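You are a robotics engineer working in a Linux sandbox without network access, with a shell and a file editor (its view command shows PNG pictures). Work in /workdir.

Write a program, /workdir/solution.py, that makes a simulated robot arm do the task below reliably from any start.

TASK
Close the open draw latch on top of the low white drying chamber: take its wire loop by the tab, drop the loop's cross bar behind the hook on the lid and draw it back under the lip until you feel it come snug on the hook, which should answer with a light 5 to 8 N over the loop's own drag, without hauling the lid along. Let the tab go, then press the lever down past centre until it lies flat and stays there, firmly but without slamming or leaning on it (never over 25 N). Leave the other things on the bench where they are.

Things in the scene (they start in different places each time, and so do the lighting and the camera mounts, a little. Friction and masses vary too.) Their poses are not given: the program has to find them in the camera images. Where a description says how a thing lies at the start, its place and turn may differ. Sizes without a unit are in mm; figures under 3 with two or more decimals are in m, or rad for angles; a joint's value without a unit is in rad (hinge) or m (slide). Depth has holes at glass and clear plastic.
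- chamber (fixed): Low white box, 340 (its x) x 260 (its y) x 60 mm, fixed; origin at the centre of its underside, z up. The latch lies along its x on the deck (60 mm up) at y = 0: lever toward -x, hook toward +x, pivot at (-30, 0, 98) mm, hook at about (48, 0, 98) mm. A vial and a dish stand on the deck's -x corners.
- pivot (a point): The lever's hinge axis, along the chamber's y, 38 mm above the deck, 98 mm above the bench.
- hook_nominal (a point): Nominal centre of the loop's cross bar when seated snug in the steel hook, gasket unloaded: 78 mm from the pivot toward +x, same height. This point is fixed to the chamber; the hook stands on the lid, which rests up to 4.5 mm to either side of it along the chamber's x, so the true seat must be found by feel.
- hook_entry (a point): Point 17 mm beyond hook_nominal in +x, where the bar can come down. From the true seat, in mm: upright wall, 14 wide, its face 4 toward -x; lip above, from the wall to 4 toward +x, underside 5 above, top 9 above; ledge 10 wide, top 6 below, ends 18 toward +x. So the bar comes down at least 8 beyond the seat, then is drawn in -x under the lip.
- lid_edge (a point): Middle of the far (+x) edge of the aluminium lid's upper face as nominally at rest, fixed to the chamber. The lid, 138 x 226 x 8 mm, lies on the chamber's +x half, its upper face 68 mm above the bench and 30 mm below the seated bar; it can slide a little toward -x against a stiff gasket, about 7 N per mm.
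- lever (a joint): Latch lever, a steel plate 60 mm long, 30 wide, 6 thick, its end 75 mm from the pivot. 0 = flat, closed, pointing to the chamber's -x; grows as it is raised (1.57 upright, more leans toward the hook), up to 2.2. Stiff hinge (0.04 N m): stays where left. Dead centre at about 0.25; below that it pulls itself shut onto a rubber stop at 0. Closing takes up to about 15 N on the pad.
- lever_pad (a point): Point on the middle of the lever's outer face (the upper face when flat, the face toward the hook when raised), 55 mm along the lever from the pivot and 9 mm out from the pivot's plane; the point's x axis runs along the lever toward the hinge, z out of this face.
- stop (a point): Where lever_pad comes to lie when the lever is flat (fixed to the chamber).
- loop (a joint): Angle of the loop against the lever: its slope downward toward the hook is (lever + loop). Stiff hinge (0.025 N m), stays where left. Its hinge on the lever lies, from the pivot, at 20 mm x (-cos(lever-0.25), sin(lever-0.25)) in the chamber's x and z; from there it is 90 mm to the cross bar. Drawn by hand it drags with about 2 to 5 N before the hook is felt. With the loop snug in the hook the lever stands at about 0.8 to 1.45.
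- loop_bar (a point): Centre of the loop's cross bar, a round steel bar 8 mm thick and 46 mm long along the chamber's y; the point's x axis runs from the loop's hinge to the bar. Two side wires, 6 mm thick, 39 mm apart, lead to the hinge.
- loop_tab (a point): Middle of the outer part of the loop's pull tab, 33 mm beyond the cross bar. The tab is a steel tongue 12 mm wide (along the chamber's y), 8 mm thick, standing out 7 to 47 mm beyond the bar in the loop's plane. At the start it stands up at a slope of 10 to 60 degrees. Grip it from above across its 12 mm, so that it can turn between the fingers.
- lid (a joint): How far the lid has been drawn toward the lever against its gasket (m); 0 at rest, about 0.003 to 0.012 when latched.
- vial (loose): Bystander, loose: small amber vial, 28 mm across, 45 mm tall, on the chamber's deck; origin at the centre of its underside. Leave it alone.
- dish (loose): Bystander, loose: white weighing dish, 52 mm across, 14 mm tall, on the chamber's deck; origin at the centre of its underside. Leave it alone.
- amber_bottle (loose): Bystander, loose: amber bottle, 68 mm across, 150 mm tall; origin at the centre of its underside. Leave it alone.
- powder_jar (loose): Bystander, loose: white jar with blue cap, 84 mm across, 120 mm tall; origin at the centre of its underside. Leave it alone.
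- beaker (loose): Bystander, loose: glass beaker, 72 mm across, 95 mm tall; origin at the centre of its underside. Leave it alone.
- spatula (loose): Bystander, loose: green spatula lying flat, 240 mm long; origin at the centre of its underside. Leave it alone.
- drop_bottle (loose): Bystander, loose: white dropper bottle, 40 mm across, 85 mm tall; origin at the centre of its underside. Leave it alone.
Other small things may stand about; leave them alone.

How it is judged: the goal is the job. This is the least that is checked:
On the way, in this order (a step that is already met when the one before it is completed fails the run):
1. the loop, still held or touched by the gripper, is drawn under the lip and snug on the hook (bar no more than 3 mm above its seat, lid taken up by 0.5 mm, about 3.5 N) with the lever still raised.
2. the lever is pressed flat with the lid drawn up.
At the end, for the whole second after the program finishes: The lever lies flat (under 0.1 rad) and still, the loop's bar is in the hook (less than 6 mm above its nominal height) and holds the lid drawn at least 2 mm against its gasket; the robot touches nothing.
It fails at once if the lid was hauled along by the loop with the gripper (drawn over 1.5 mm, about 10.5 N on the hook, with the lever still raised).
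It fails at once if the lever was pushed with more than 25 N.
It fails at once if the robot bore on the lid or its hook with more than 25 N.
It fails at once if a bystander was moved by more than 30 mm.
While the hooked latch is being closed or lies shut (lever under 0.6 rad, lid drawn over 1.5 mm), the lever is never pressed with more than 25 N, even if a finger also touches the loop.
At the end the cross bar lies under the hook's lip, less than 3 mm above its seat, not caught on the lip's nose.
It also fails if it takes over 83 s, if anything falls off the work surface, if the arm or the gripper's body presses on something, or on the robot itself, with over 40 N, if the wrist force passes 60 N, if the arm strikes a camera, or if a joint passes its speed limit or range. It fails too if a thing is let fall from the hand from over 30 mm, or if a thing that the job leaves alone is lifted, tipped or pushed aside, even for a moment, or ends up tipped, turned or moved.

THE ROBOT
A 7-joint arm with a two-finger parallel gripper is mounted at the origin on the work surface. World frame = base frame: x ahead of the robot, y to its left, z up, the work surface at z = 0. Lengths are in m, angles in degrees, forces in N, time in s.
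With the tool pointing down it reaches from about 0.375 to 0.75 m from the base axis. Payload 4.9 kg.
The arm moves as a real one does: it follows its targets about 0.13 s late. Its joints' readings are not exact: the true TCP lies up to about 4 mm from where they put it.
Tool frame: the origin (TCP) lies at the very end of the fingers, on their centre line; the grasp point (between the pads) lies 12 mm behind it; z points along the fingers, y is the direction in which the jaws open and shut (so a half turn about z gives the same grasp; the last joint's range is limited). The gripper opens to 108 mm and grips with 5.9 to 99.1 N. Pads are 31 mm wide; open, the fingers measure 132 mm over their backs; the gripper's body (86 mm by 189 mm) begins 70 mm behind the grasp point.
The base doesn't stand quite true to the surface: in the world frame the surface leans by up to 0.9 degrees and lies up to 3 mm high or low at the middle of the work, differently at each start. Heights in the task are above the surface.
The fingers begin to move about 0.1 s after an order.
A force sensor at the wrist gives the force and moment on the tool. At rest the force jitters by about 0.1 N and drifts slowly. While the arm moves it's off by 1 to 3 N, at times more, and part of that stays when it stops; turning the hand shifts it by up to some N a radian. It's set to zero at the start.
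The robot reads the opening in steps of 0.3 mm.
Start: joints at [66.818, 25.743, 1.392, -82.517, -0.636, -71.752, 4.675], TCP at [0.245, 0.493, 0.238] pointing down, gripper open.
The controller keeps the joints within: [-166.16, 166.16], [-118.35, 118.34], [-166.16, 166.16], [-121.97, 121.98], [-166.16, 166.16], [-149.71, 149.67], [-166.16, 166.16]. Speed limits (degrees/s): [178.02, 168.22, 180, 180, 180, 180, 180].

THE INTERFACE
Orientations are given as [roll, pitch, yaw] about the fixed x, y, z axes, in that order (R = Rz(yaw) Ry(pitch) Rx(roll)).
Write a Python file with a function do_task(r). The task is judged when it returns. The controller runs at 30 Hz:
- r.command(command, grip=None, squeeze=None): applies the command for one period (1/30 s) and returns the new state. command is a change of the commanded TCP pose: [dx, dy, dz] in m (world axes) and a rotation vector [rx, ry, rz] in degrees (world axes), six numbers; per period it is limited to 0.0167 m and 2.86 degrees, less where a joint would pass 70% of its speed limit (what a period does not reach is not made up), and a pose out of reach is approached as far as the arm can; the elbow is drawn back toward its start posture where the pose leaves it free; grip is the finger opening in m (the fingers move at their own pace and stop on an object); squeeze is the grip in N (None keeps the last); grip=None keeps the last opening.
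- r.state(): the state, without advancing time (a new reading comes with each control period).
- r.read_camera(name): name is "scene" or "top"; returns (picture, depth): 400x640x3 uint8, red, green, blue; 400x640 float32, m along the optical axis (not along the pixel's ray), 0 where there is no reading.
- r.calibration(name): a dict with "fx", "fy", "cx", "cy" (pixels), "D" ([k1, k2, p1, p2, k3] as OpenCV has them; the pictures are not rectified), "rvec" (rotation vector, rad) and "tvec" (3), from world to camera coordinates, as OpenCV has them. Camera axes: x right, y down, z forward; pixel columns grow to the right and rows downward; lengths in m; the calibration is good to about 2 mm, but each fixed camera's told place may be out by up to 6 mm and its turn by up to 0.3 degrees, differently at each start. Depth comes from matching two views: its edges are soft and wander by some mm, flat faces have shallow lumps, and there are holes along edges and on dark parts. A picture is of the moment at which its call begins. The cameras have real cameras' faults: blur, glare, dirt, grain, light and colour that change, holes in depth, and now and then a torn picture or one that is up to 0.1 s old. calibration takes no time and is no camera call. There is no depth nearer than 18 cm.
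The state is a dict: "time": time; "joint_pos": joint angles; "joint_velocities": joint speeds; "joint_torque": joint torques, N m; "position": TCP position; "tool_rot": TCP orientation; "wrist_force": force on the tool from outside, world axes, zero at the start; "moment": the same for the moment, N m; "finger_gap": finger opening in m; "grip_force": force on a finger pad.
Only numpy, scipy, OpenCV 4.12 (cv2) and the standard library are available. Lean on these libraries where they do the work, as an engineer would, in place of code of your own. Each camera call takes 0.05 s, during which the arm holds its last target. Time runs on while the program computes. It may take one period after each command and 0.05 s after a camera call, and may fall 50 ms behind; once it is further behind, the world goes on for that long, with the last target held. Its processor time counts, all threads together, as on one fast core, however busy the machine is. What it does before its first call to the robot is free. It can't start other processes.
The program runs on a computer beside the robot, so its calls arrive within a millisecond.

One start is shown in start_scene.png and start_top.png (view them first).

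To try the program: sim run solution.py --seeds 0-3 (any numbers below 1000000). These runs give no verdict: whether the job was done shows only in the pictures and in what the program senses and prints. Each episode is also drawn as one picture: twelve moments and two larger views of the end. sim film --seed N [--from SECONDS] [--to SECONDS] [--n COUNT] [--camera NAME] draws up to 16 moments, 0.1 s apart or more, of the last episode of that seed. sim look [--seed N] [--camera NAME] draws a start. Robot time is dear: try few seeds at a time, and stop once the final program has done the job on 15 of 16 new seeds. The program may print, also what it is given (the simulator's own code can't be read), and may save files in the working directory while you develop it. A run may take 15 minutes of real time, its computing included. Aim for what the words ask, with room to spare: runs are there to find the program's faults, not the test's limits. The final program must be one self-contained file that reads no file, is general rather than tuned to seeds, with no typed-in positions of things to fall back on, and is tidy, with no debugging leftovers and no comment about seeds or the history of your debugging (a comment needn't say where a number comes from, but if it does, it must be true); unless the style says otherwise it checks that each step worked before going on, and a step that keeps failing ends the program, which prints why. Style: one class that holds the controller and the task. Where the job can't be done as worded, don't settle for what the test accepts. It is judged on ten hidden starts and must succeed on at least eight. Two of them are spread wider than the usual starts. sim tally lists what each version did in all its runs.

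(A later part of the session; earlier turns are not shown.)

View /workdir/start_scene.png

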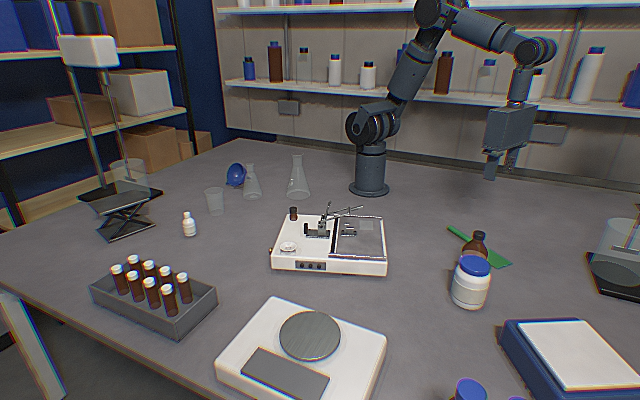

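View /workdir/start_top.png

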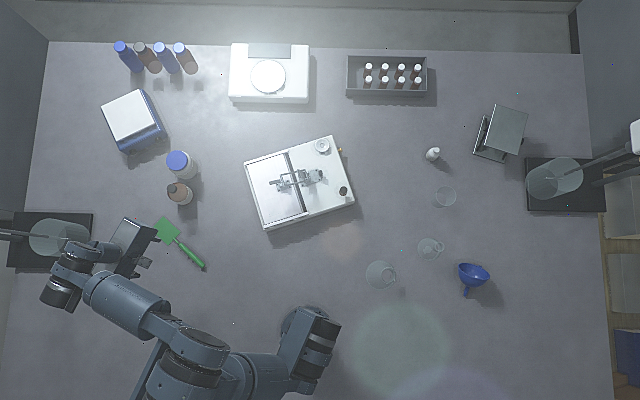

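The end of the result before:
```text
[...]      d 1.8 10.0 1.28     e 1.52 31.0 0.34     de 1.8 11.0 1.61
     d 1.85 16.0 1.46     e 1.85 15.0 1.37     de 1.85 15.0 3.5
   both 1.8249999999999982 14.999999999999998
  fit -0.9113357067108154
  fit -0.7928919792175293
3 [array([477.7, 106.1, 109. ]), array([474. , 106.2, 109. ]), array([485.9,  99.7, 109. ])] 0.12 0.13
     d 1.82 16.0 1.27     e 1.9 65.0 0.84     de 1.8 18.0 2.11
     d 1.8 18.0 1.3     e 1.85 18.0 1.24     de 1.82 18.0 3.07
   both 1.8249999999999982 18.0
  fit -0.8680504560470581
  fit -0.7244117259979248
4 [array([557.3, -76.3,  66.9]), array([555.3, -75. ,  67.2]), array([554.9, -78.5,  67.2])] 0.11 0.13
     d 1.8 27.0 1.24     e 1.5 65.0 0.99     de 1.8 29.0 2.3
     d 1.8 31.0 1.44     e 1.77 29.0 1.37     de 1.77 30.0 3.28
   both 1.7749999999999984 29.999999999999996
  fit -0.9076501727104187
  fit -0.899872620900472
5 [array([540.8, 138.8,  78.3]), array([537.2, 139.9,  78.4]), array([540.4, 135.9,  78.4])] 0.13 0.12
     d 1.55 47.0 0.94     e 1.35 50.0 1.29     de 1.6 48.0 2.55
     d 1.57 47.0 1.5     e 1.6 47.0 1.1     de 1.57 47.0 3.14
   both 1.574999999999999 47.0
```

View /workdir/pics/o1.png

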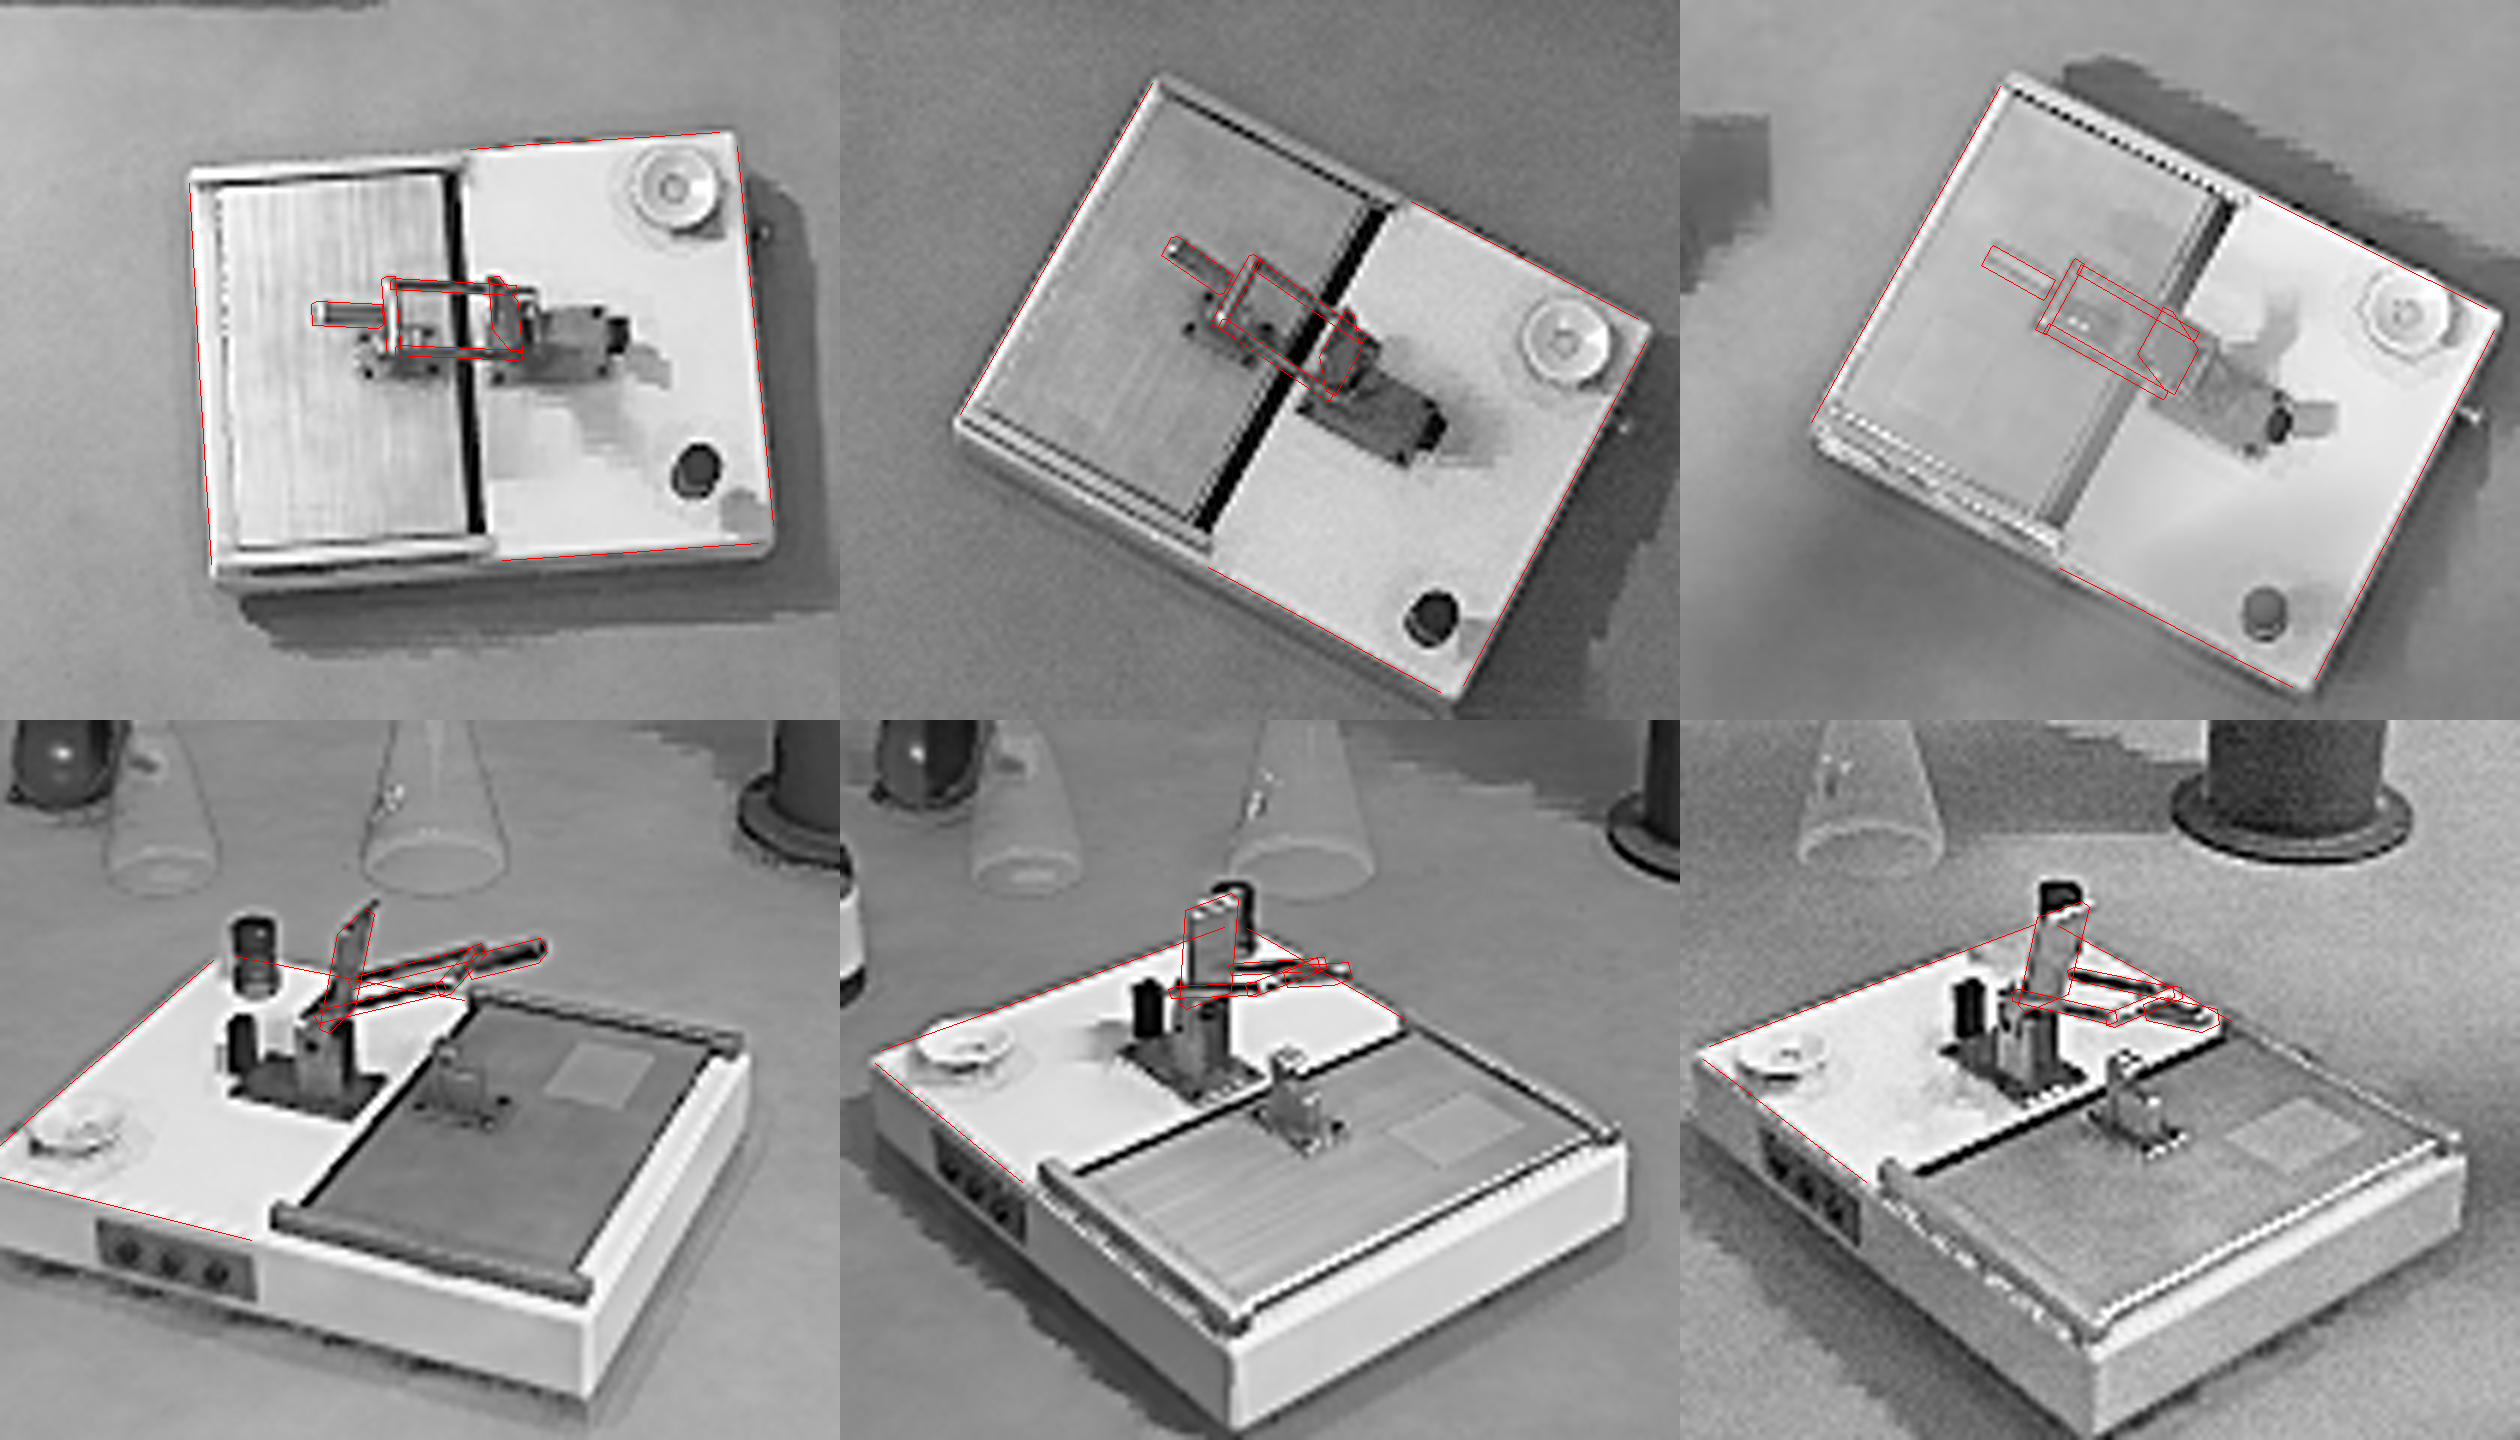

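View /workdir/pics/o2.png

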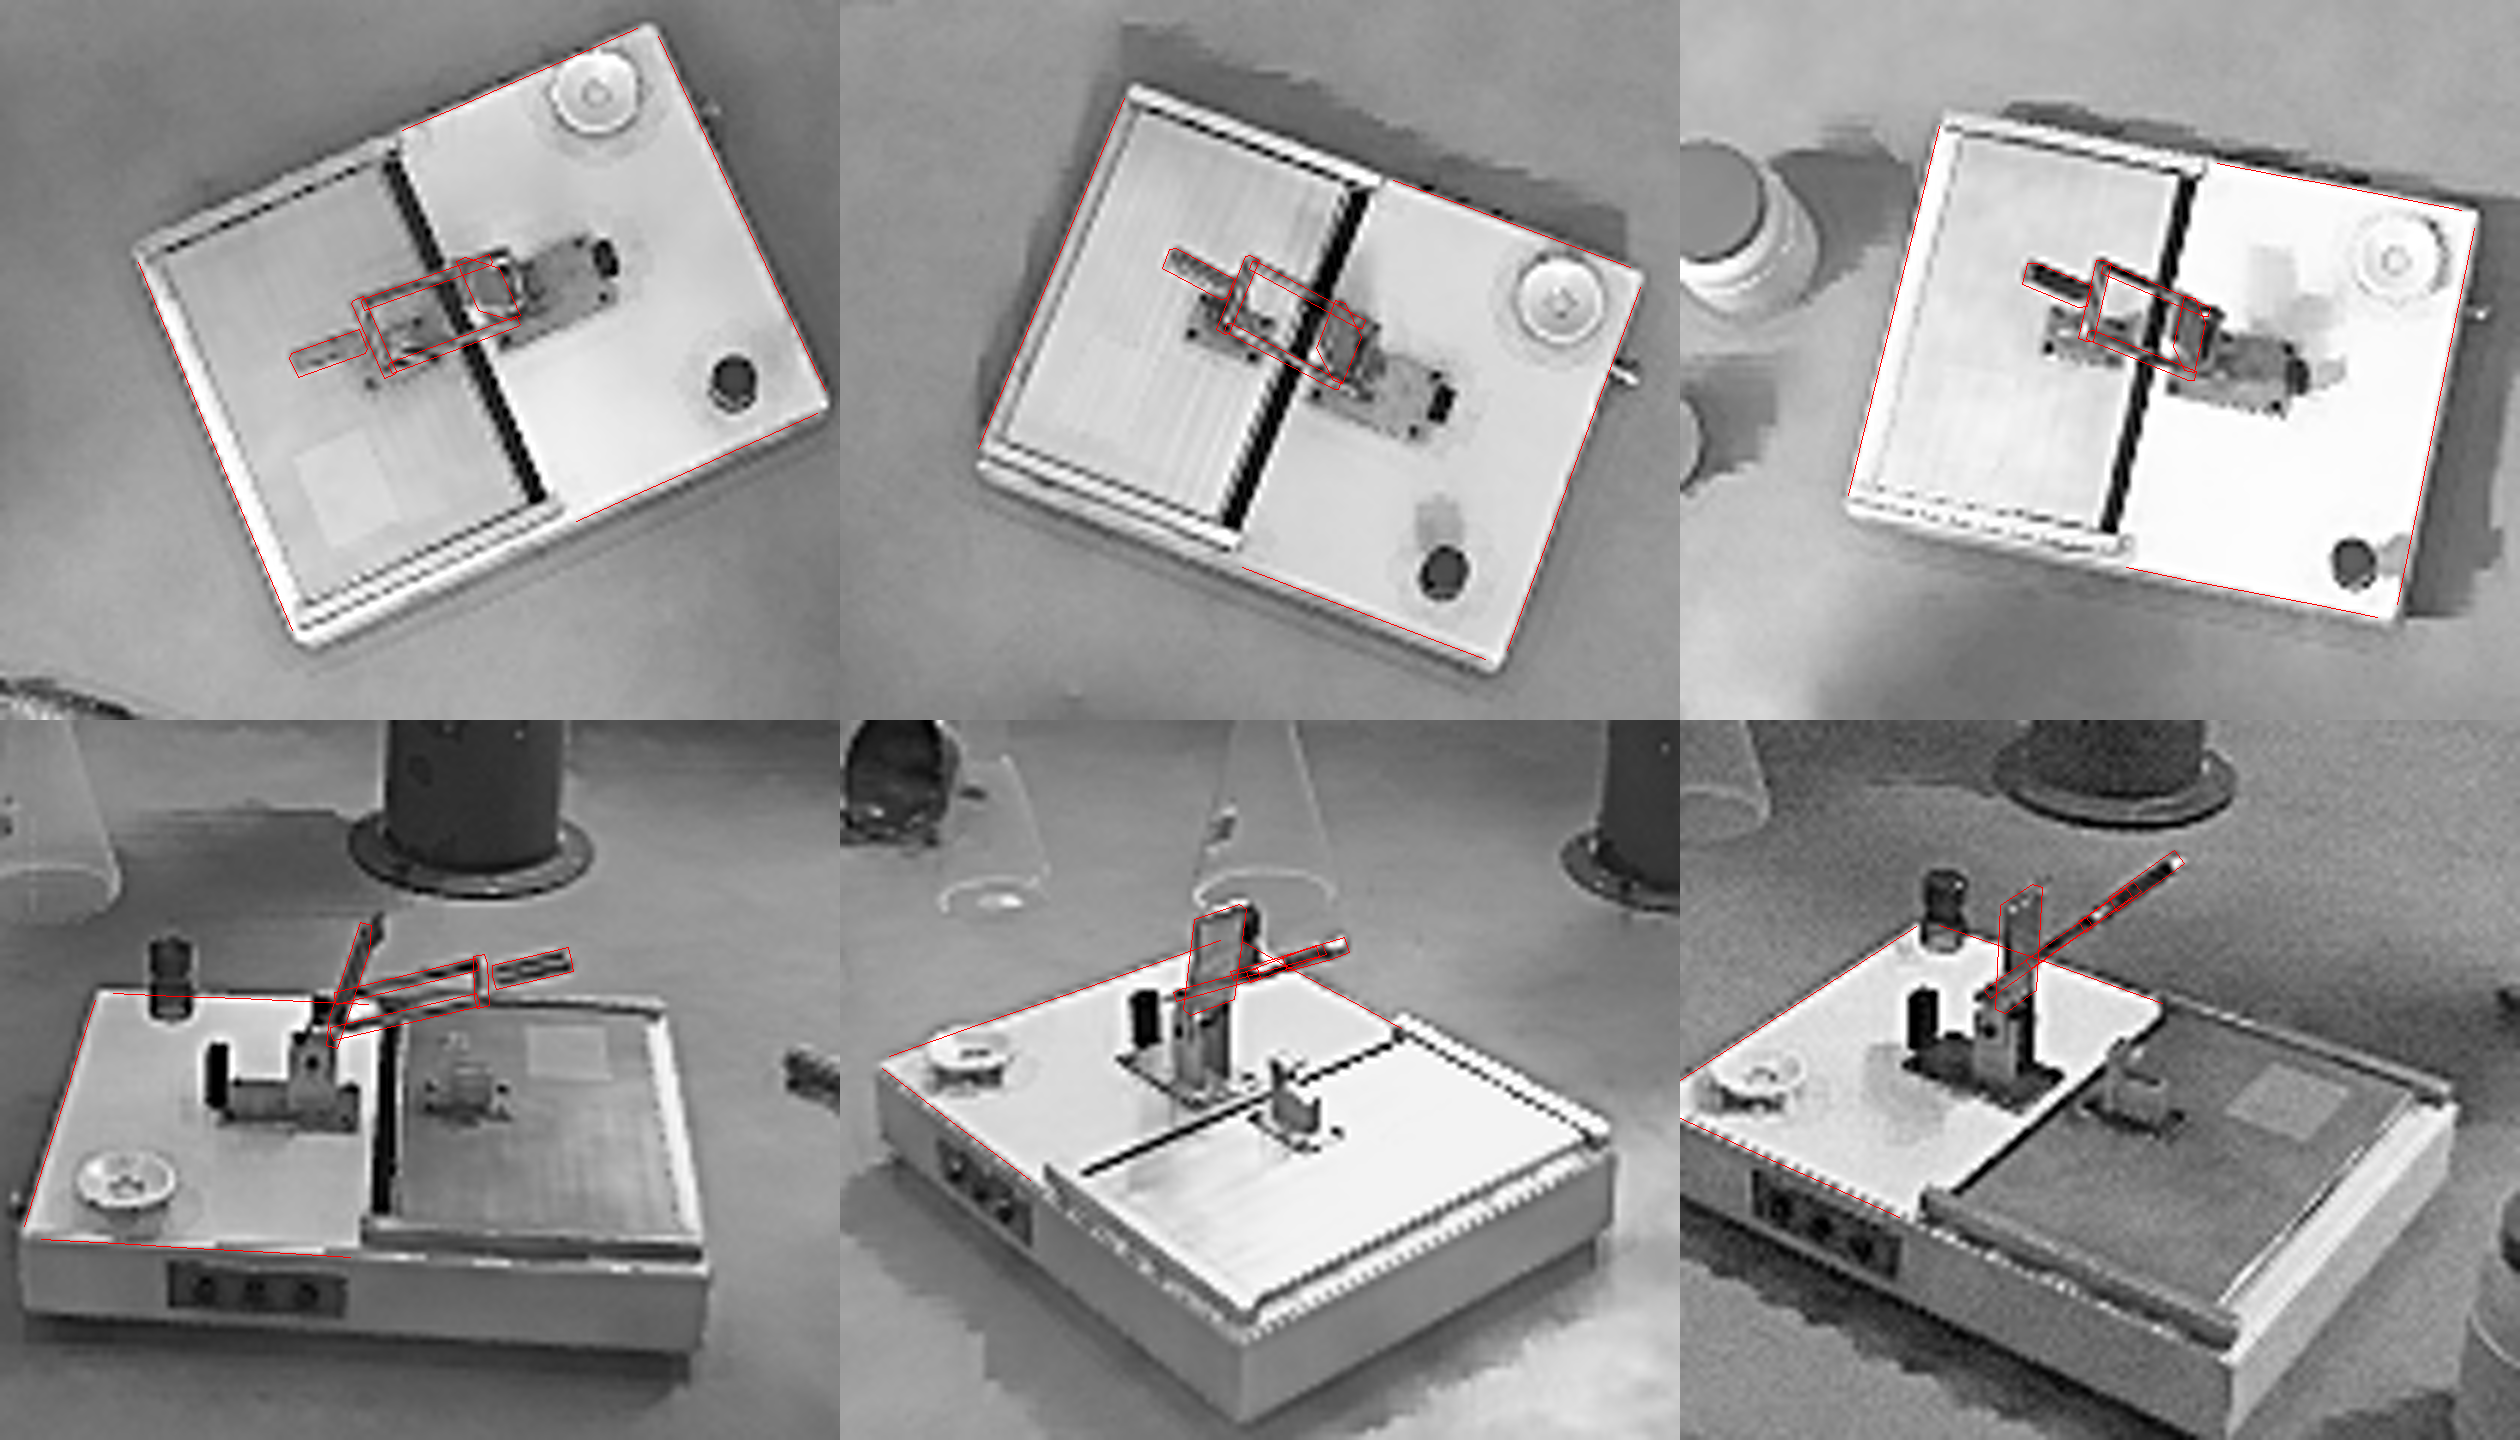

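```bash
cd /workdir; cat vis.py > probe.py; cat >> probe.py <<'E'

import pickle
def do_task(r):
    v=V(r); views=[v.take_view(n) for n in('top','scene')]
    p1=v.fit_chamber(views[0],v.find_chamber(views[0]),True); p2=v.fit_chamber(views[1],p1,False)
    A,O=v.chamber_frame((views[0]['plane']+views[1]['plane'])/2,(p1+p2)/2)
    s=r.state(); T=(s['position']/MM-O)@A; log=[]; tag=['']
    def step(d,rot=(0,0,0),**k):
        nonlocal T,s
        T=T+d; s=r.command([*(A@d*MM),*rot],**k)
        log.append((tag[0],s['time'],*T,*P(),*F(),s['finger_gap']/MM))
    P=lambda:(s['position']/MM-O)@A
    F=lambda:s['wrist_force']@A
    def move(g,sp=150,rv=np.zeros(3),**k):
        tag[0]='move'; d=np.array(g,float)-T; n=int(30*max(np.linalg.norm(d)/sp,.4))
        u=np.linspace(0,1,n+1); u=np.diff(u**3*(10-15*u+6*u*u))
        for w in u: step(d*w,rv*w,**k)
    def wait(n):
        f=[]
        for i in range(n): step(np.zeros(3)); f.append(F())
        return np.mean(f[-4:],0)
    def touch(name,d,dist,sp):
        d=np.array(d,float); tag[0]=name; f0=wait(10); t0=T.copy()
        while np.linalg.norm(T-t0)<dist and -(F()-f0)@d<3.5: step(d*sp/30)
        a=P(); f=wait(12); print(name,sp,'trig',a.round(2),'rest',P().round(2),'cmd',T.round(2),'df',(f-f0).round(1),round(s['time'],1))
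        move(T-3*d,20)
    def two(name,d,dist): touch(name,d,dist,6); touch(name+'2',d,6,2)
    Rg=Rotation.from_matrix(A@np.diag([1,-1,-1])); rv=np.degrees((Rg*Rotation.from_euler('xyz',s['tool_rot'],degrees=True).inv()).as_rotvec())
    move(T+[0,0,50],grip=0.,squeeze=20); move([-135,0,280],220,rv); wait(10); print(T,P(),s['joint_pos'],s['tool_rot'],Rg.as_euler('xyz',degrees=True),s['finger_gap'])
    move([-135,0,75]); two('deck',-EZ,30)
    move([-135,0,82]); two('post',EX,45)
    move([-135,0,82]); move([-200,0,82]); move([-200,0,45]); two('end-',EX,30)
    move([-200,0,280]); move([200,0,280]); move([200,0,45]); two('end+',-EX,30)
    move([195,0,80]); move([165,0,80]); two('lid',-EZ,30); z=T[2]-3
    move([195,0,z+4]);move([195,0,z-3.5]); two('lidedge',-EX,30)
    move([200,0,280])
    pickle.dump(log,open('probe.pkl','wb'))
E
sim run probe.py --seeds 3
cat > plot.py <<'E'
import numpy as np,cv2
def plot(t,panels,path,tags=None,W=1900,H=260):
    out=[]
    for name,ys in panels:
        im=np.full((H,W,3),255,np.uint8); ys=np.array(ys,float); lo,hi=np.nanmin(ys)-.2,np.nanmax(ys)+.2
        X=lambda t_:(50+(t_-t[0])/(t[-1]-t[0])*(W-60)); Y=lambda y:H-12-(y-lo)/(hi-lo)*(H-24)
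        st=min(s for s in(.2,.5,1,2,5,10,20,50,100) if (hi-lo)/s<11)
        for g in np.arange(np.ceil(lo/st)*st,hi,st):
            cv2.line(im,(50,int(Y(g))),(W,int(Y(g))),(225,)*3); cv2.putText(im,f'{g:.1f}',(0,int(Y(g))+4),0,.4,(0,0,0))
        for g in np.arange(np.ceil(t[0]),t[-1]):
            cv2.line(im,(int(X(g)),0),(int(X(g)),H),(235,)*3); cv2.putText(im,f'{g:.0f}',(int(X(g)),H-2),0,.35,(0,0,0))
        if tags is not None:
            for i in range(1,len(t)):
                if tags[i]!=tags[i-1]: cv2.line(im,(int(X(t[i])),0),(int(X(t[i])),H),(150,)*3); cv2.putText(im,tags[i],(int(X(t[i])),26+12*(i%3)),0,.4,(90,0,90))
        for y,c in zip(ys,((0,0,255),(0,150,0),(255,0,0),(0,0,0))): cv2.polylines(im,[np.c_[X(t),Y(y)].astype(np.int32)],False,c,1,cv2.LINE_AA)
        cv2.putText(im,name,(55,12),0,.5,(0,0,0)); out.append(im)
    cv2.imwrite(path,np.vstack(out))
E
python3 -c "
import pickle,numpy as np;from plot import *
L=pickle.load(open('probe.pkl','rb'));tg=[l[0] for l in L];a=np.array([l[1:] for l in L])
plot(a[:,0],[('F',a[:,7:10].T),('F clip',np.clip(a[:,7:10].T,-5,5)),('cmd-pos',np.clip((a[:,1:4]-a[:,4:7]).T,-2,2))],'pics/pl.png',tg,H=350)"
```

View /workdir/pics/pl.png

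```text
seed 3: ran (58.73 s, 0.19 s of it while the program computed)
  peaks (forces smoothed over 0.04 s; joint_speed as a share of its limit): {'wrist_N': 19.27, 'joint_speed': 0.41}
  printed:
      fit -0.9062411189079285
      fit -0.733821709950765
    [-1.35000000e+02  6.92432223e-14  2.80000000e+02] [-134.60361078   -0.28564041  280.30029504] [ -16.05244674   34.83301489   -0.51989445  -61.02109197    0.66355097
      -83.4711575  -111.36130376] [ 1.79238356e+02 -9.20397753e-02  9.48129169e+01] [ 1.79214141e+02 -2.25690104e-02  9.47812220e+01] 0.000335
    deck 6 trig [-1.3483e+02 -1.3000e-01  6.1820e+01] rest [-134.84   -0.14   61.75] cmd [-135.    -0.    60.6] df [ 3.5  4.5 18.4] 9.8
    deck2 2 trig [-134.83   -0.14   61.84] rest [-134.84   -0.15   61.79] cmd [-135.     -0.     60.87] df [ 2.4  2.6 11.1] 12.3
    post 6 trig [-99.72  -0.11  82.52] rest [-99.68  -0.1   82.54] cmd [-98.6   0.   82. ] df [-6.3 -0.8 -2.3] 19.9
    post2 2 trig [-9.973e+01 -4.000e-02  8.215e+01] rest [-9.970e+01 -3.000e-02  8.222e+01] cmd [-99.33   0.    82.  ] df [-5.4 -1.  -5.9] 22.1
    end- 6 trig [-1.8198e+02 -1.1000e-01  4.5510e+01] rest [-1.8197e+02 -1.1000e-01  4.5530e+01] cmd [-180.8   -0.    45. ] df [-6.8 -0.8 -3.7] 27.7
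    end-2 2 trig [-1.8199e+02 -2.0000e-02  4.5310e+01] rest [-1.8198e+02 -2.0000e-02  4.5320e+01] cmd [-181.47   -0.     45.  ] df [-5.4 -0.8 -5.6] 30.0
    end+ 6 trig [ 1.9049e+02 -1.2000e-01  4.5490e+01] rest [ 1.9046e+02 -1.4000e-01  4.5510e+01] cmd [188.8   0.   45. ] df [8.  1.7 3.2] 38.7
    end+2 2 trig [ 1.905e+02 -7.000e-02  4.549e+01] rest [ 1.9048e+02 -9.0000e-02  4.5500e+01] cmd [189.2   0.   45. ] df [6.6 1.3 2.3] 41.2
    lid 6 trig [ 1.6514e+02 -1.2000e-01  7.0120e+01] rest [ 1.6508e+02 -1.4000e-01  7.0100e+01] cmd [165.    0.   68.8] df [0.4 2.5 9.6] 45.0
    lid2 2 trig [165.16  -0.19  70.17] rest [165.13  -0.2   70.14] cmd [165.    0.   69.2] df [0.2 1.3 6.3] 47.4
    lidedge 6 trig [ 1.7221e+02 -1.1000e-01  6.6190e+01] rest [ 1.7185e+02 -1.2000e-01  6.6190e+01] cmd [170.8   0.   65.7] df [6.2 0.6 0.5] 53.4
    lidedge2 2 trig [172.24  -0.18  66.23] rest [172.02  -0.18  66.22] cmd [171.6   0.   65.7] df [4.8 1.2 0.9] 55.6
seed 3 drawn, picture: /workdir/pics/film_7_3.png
1 run
```

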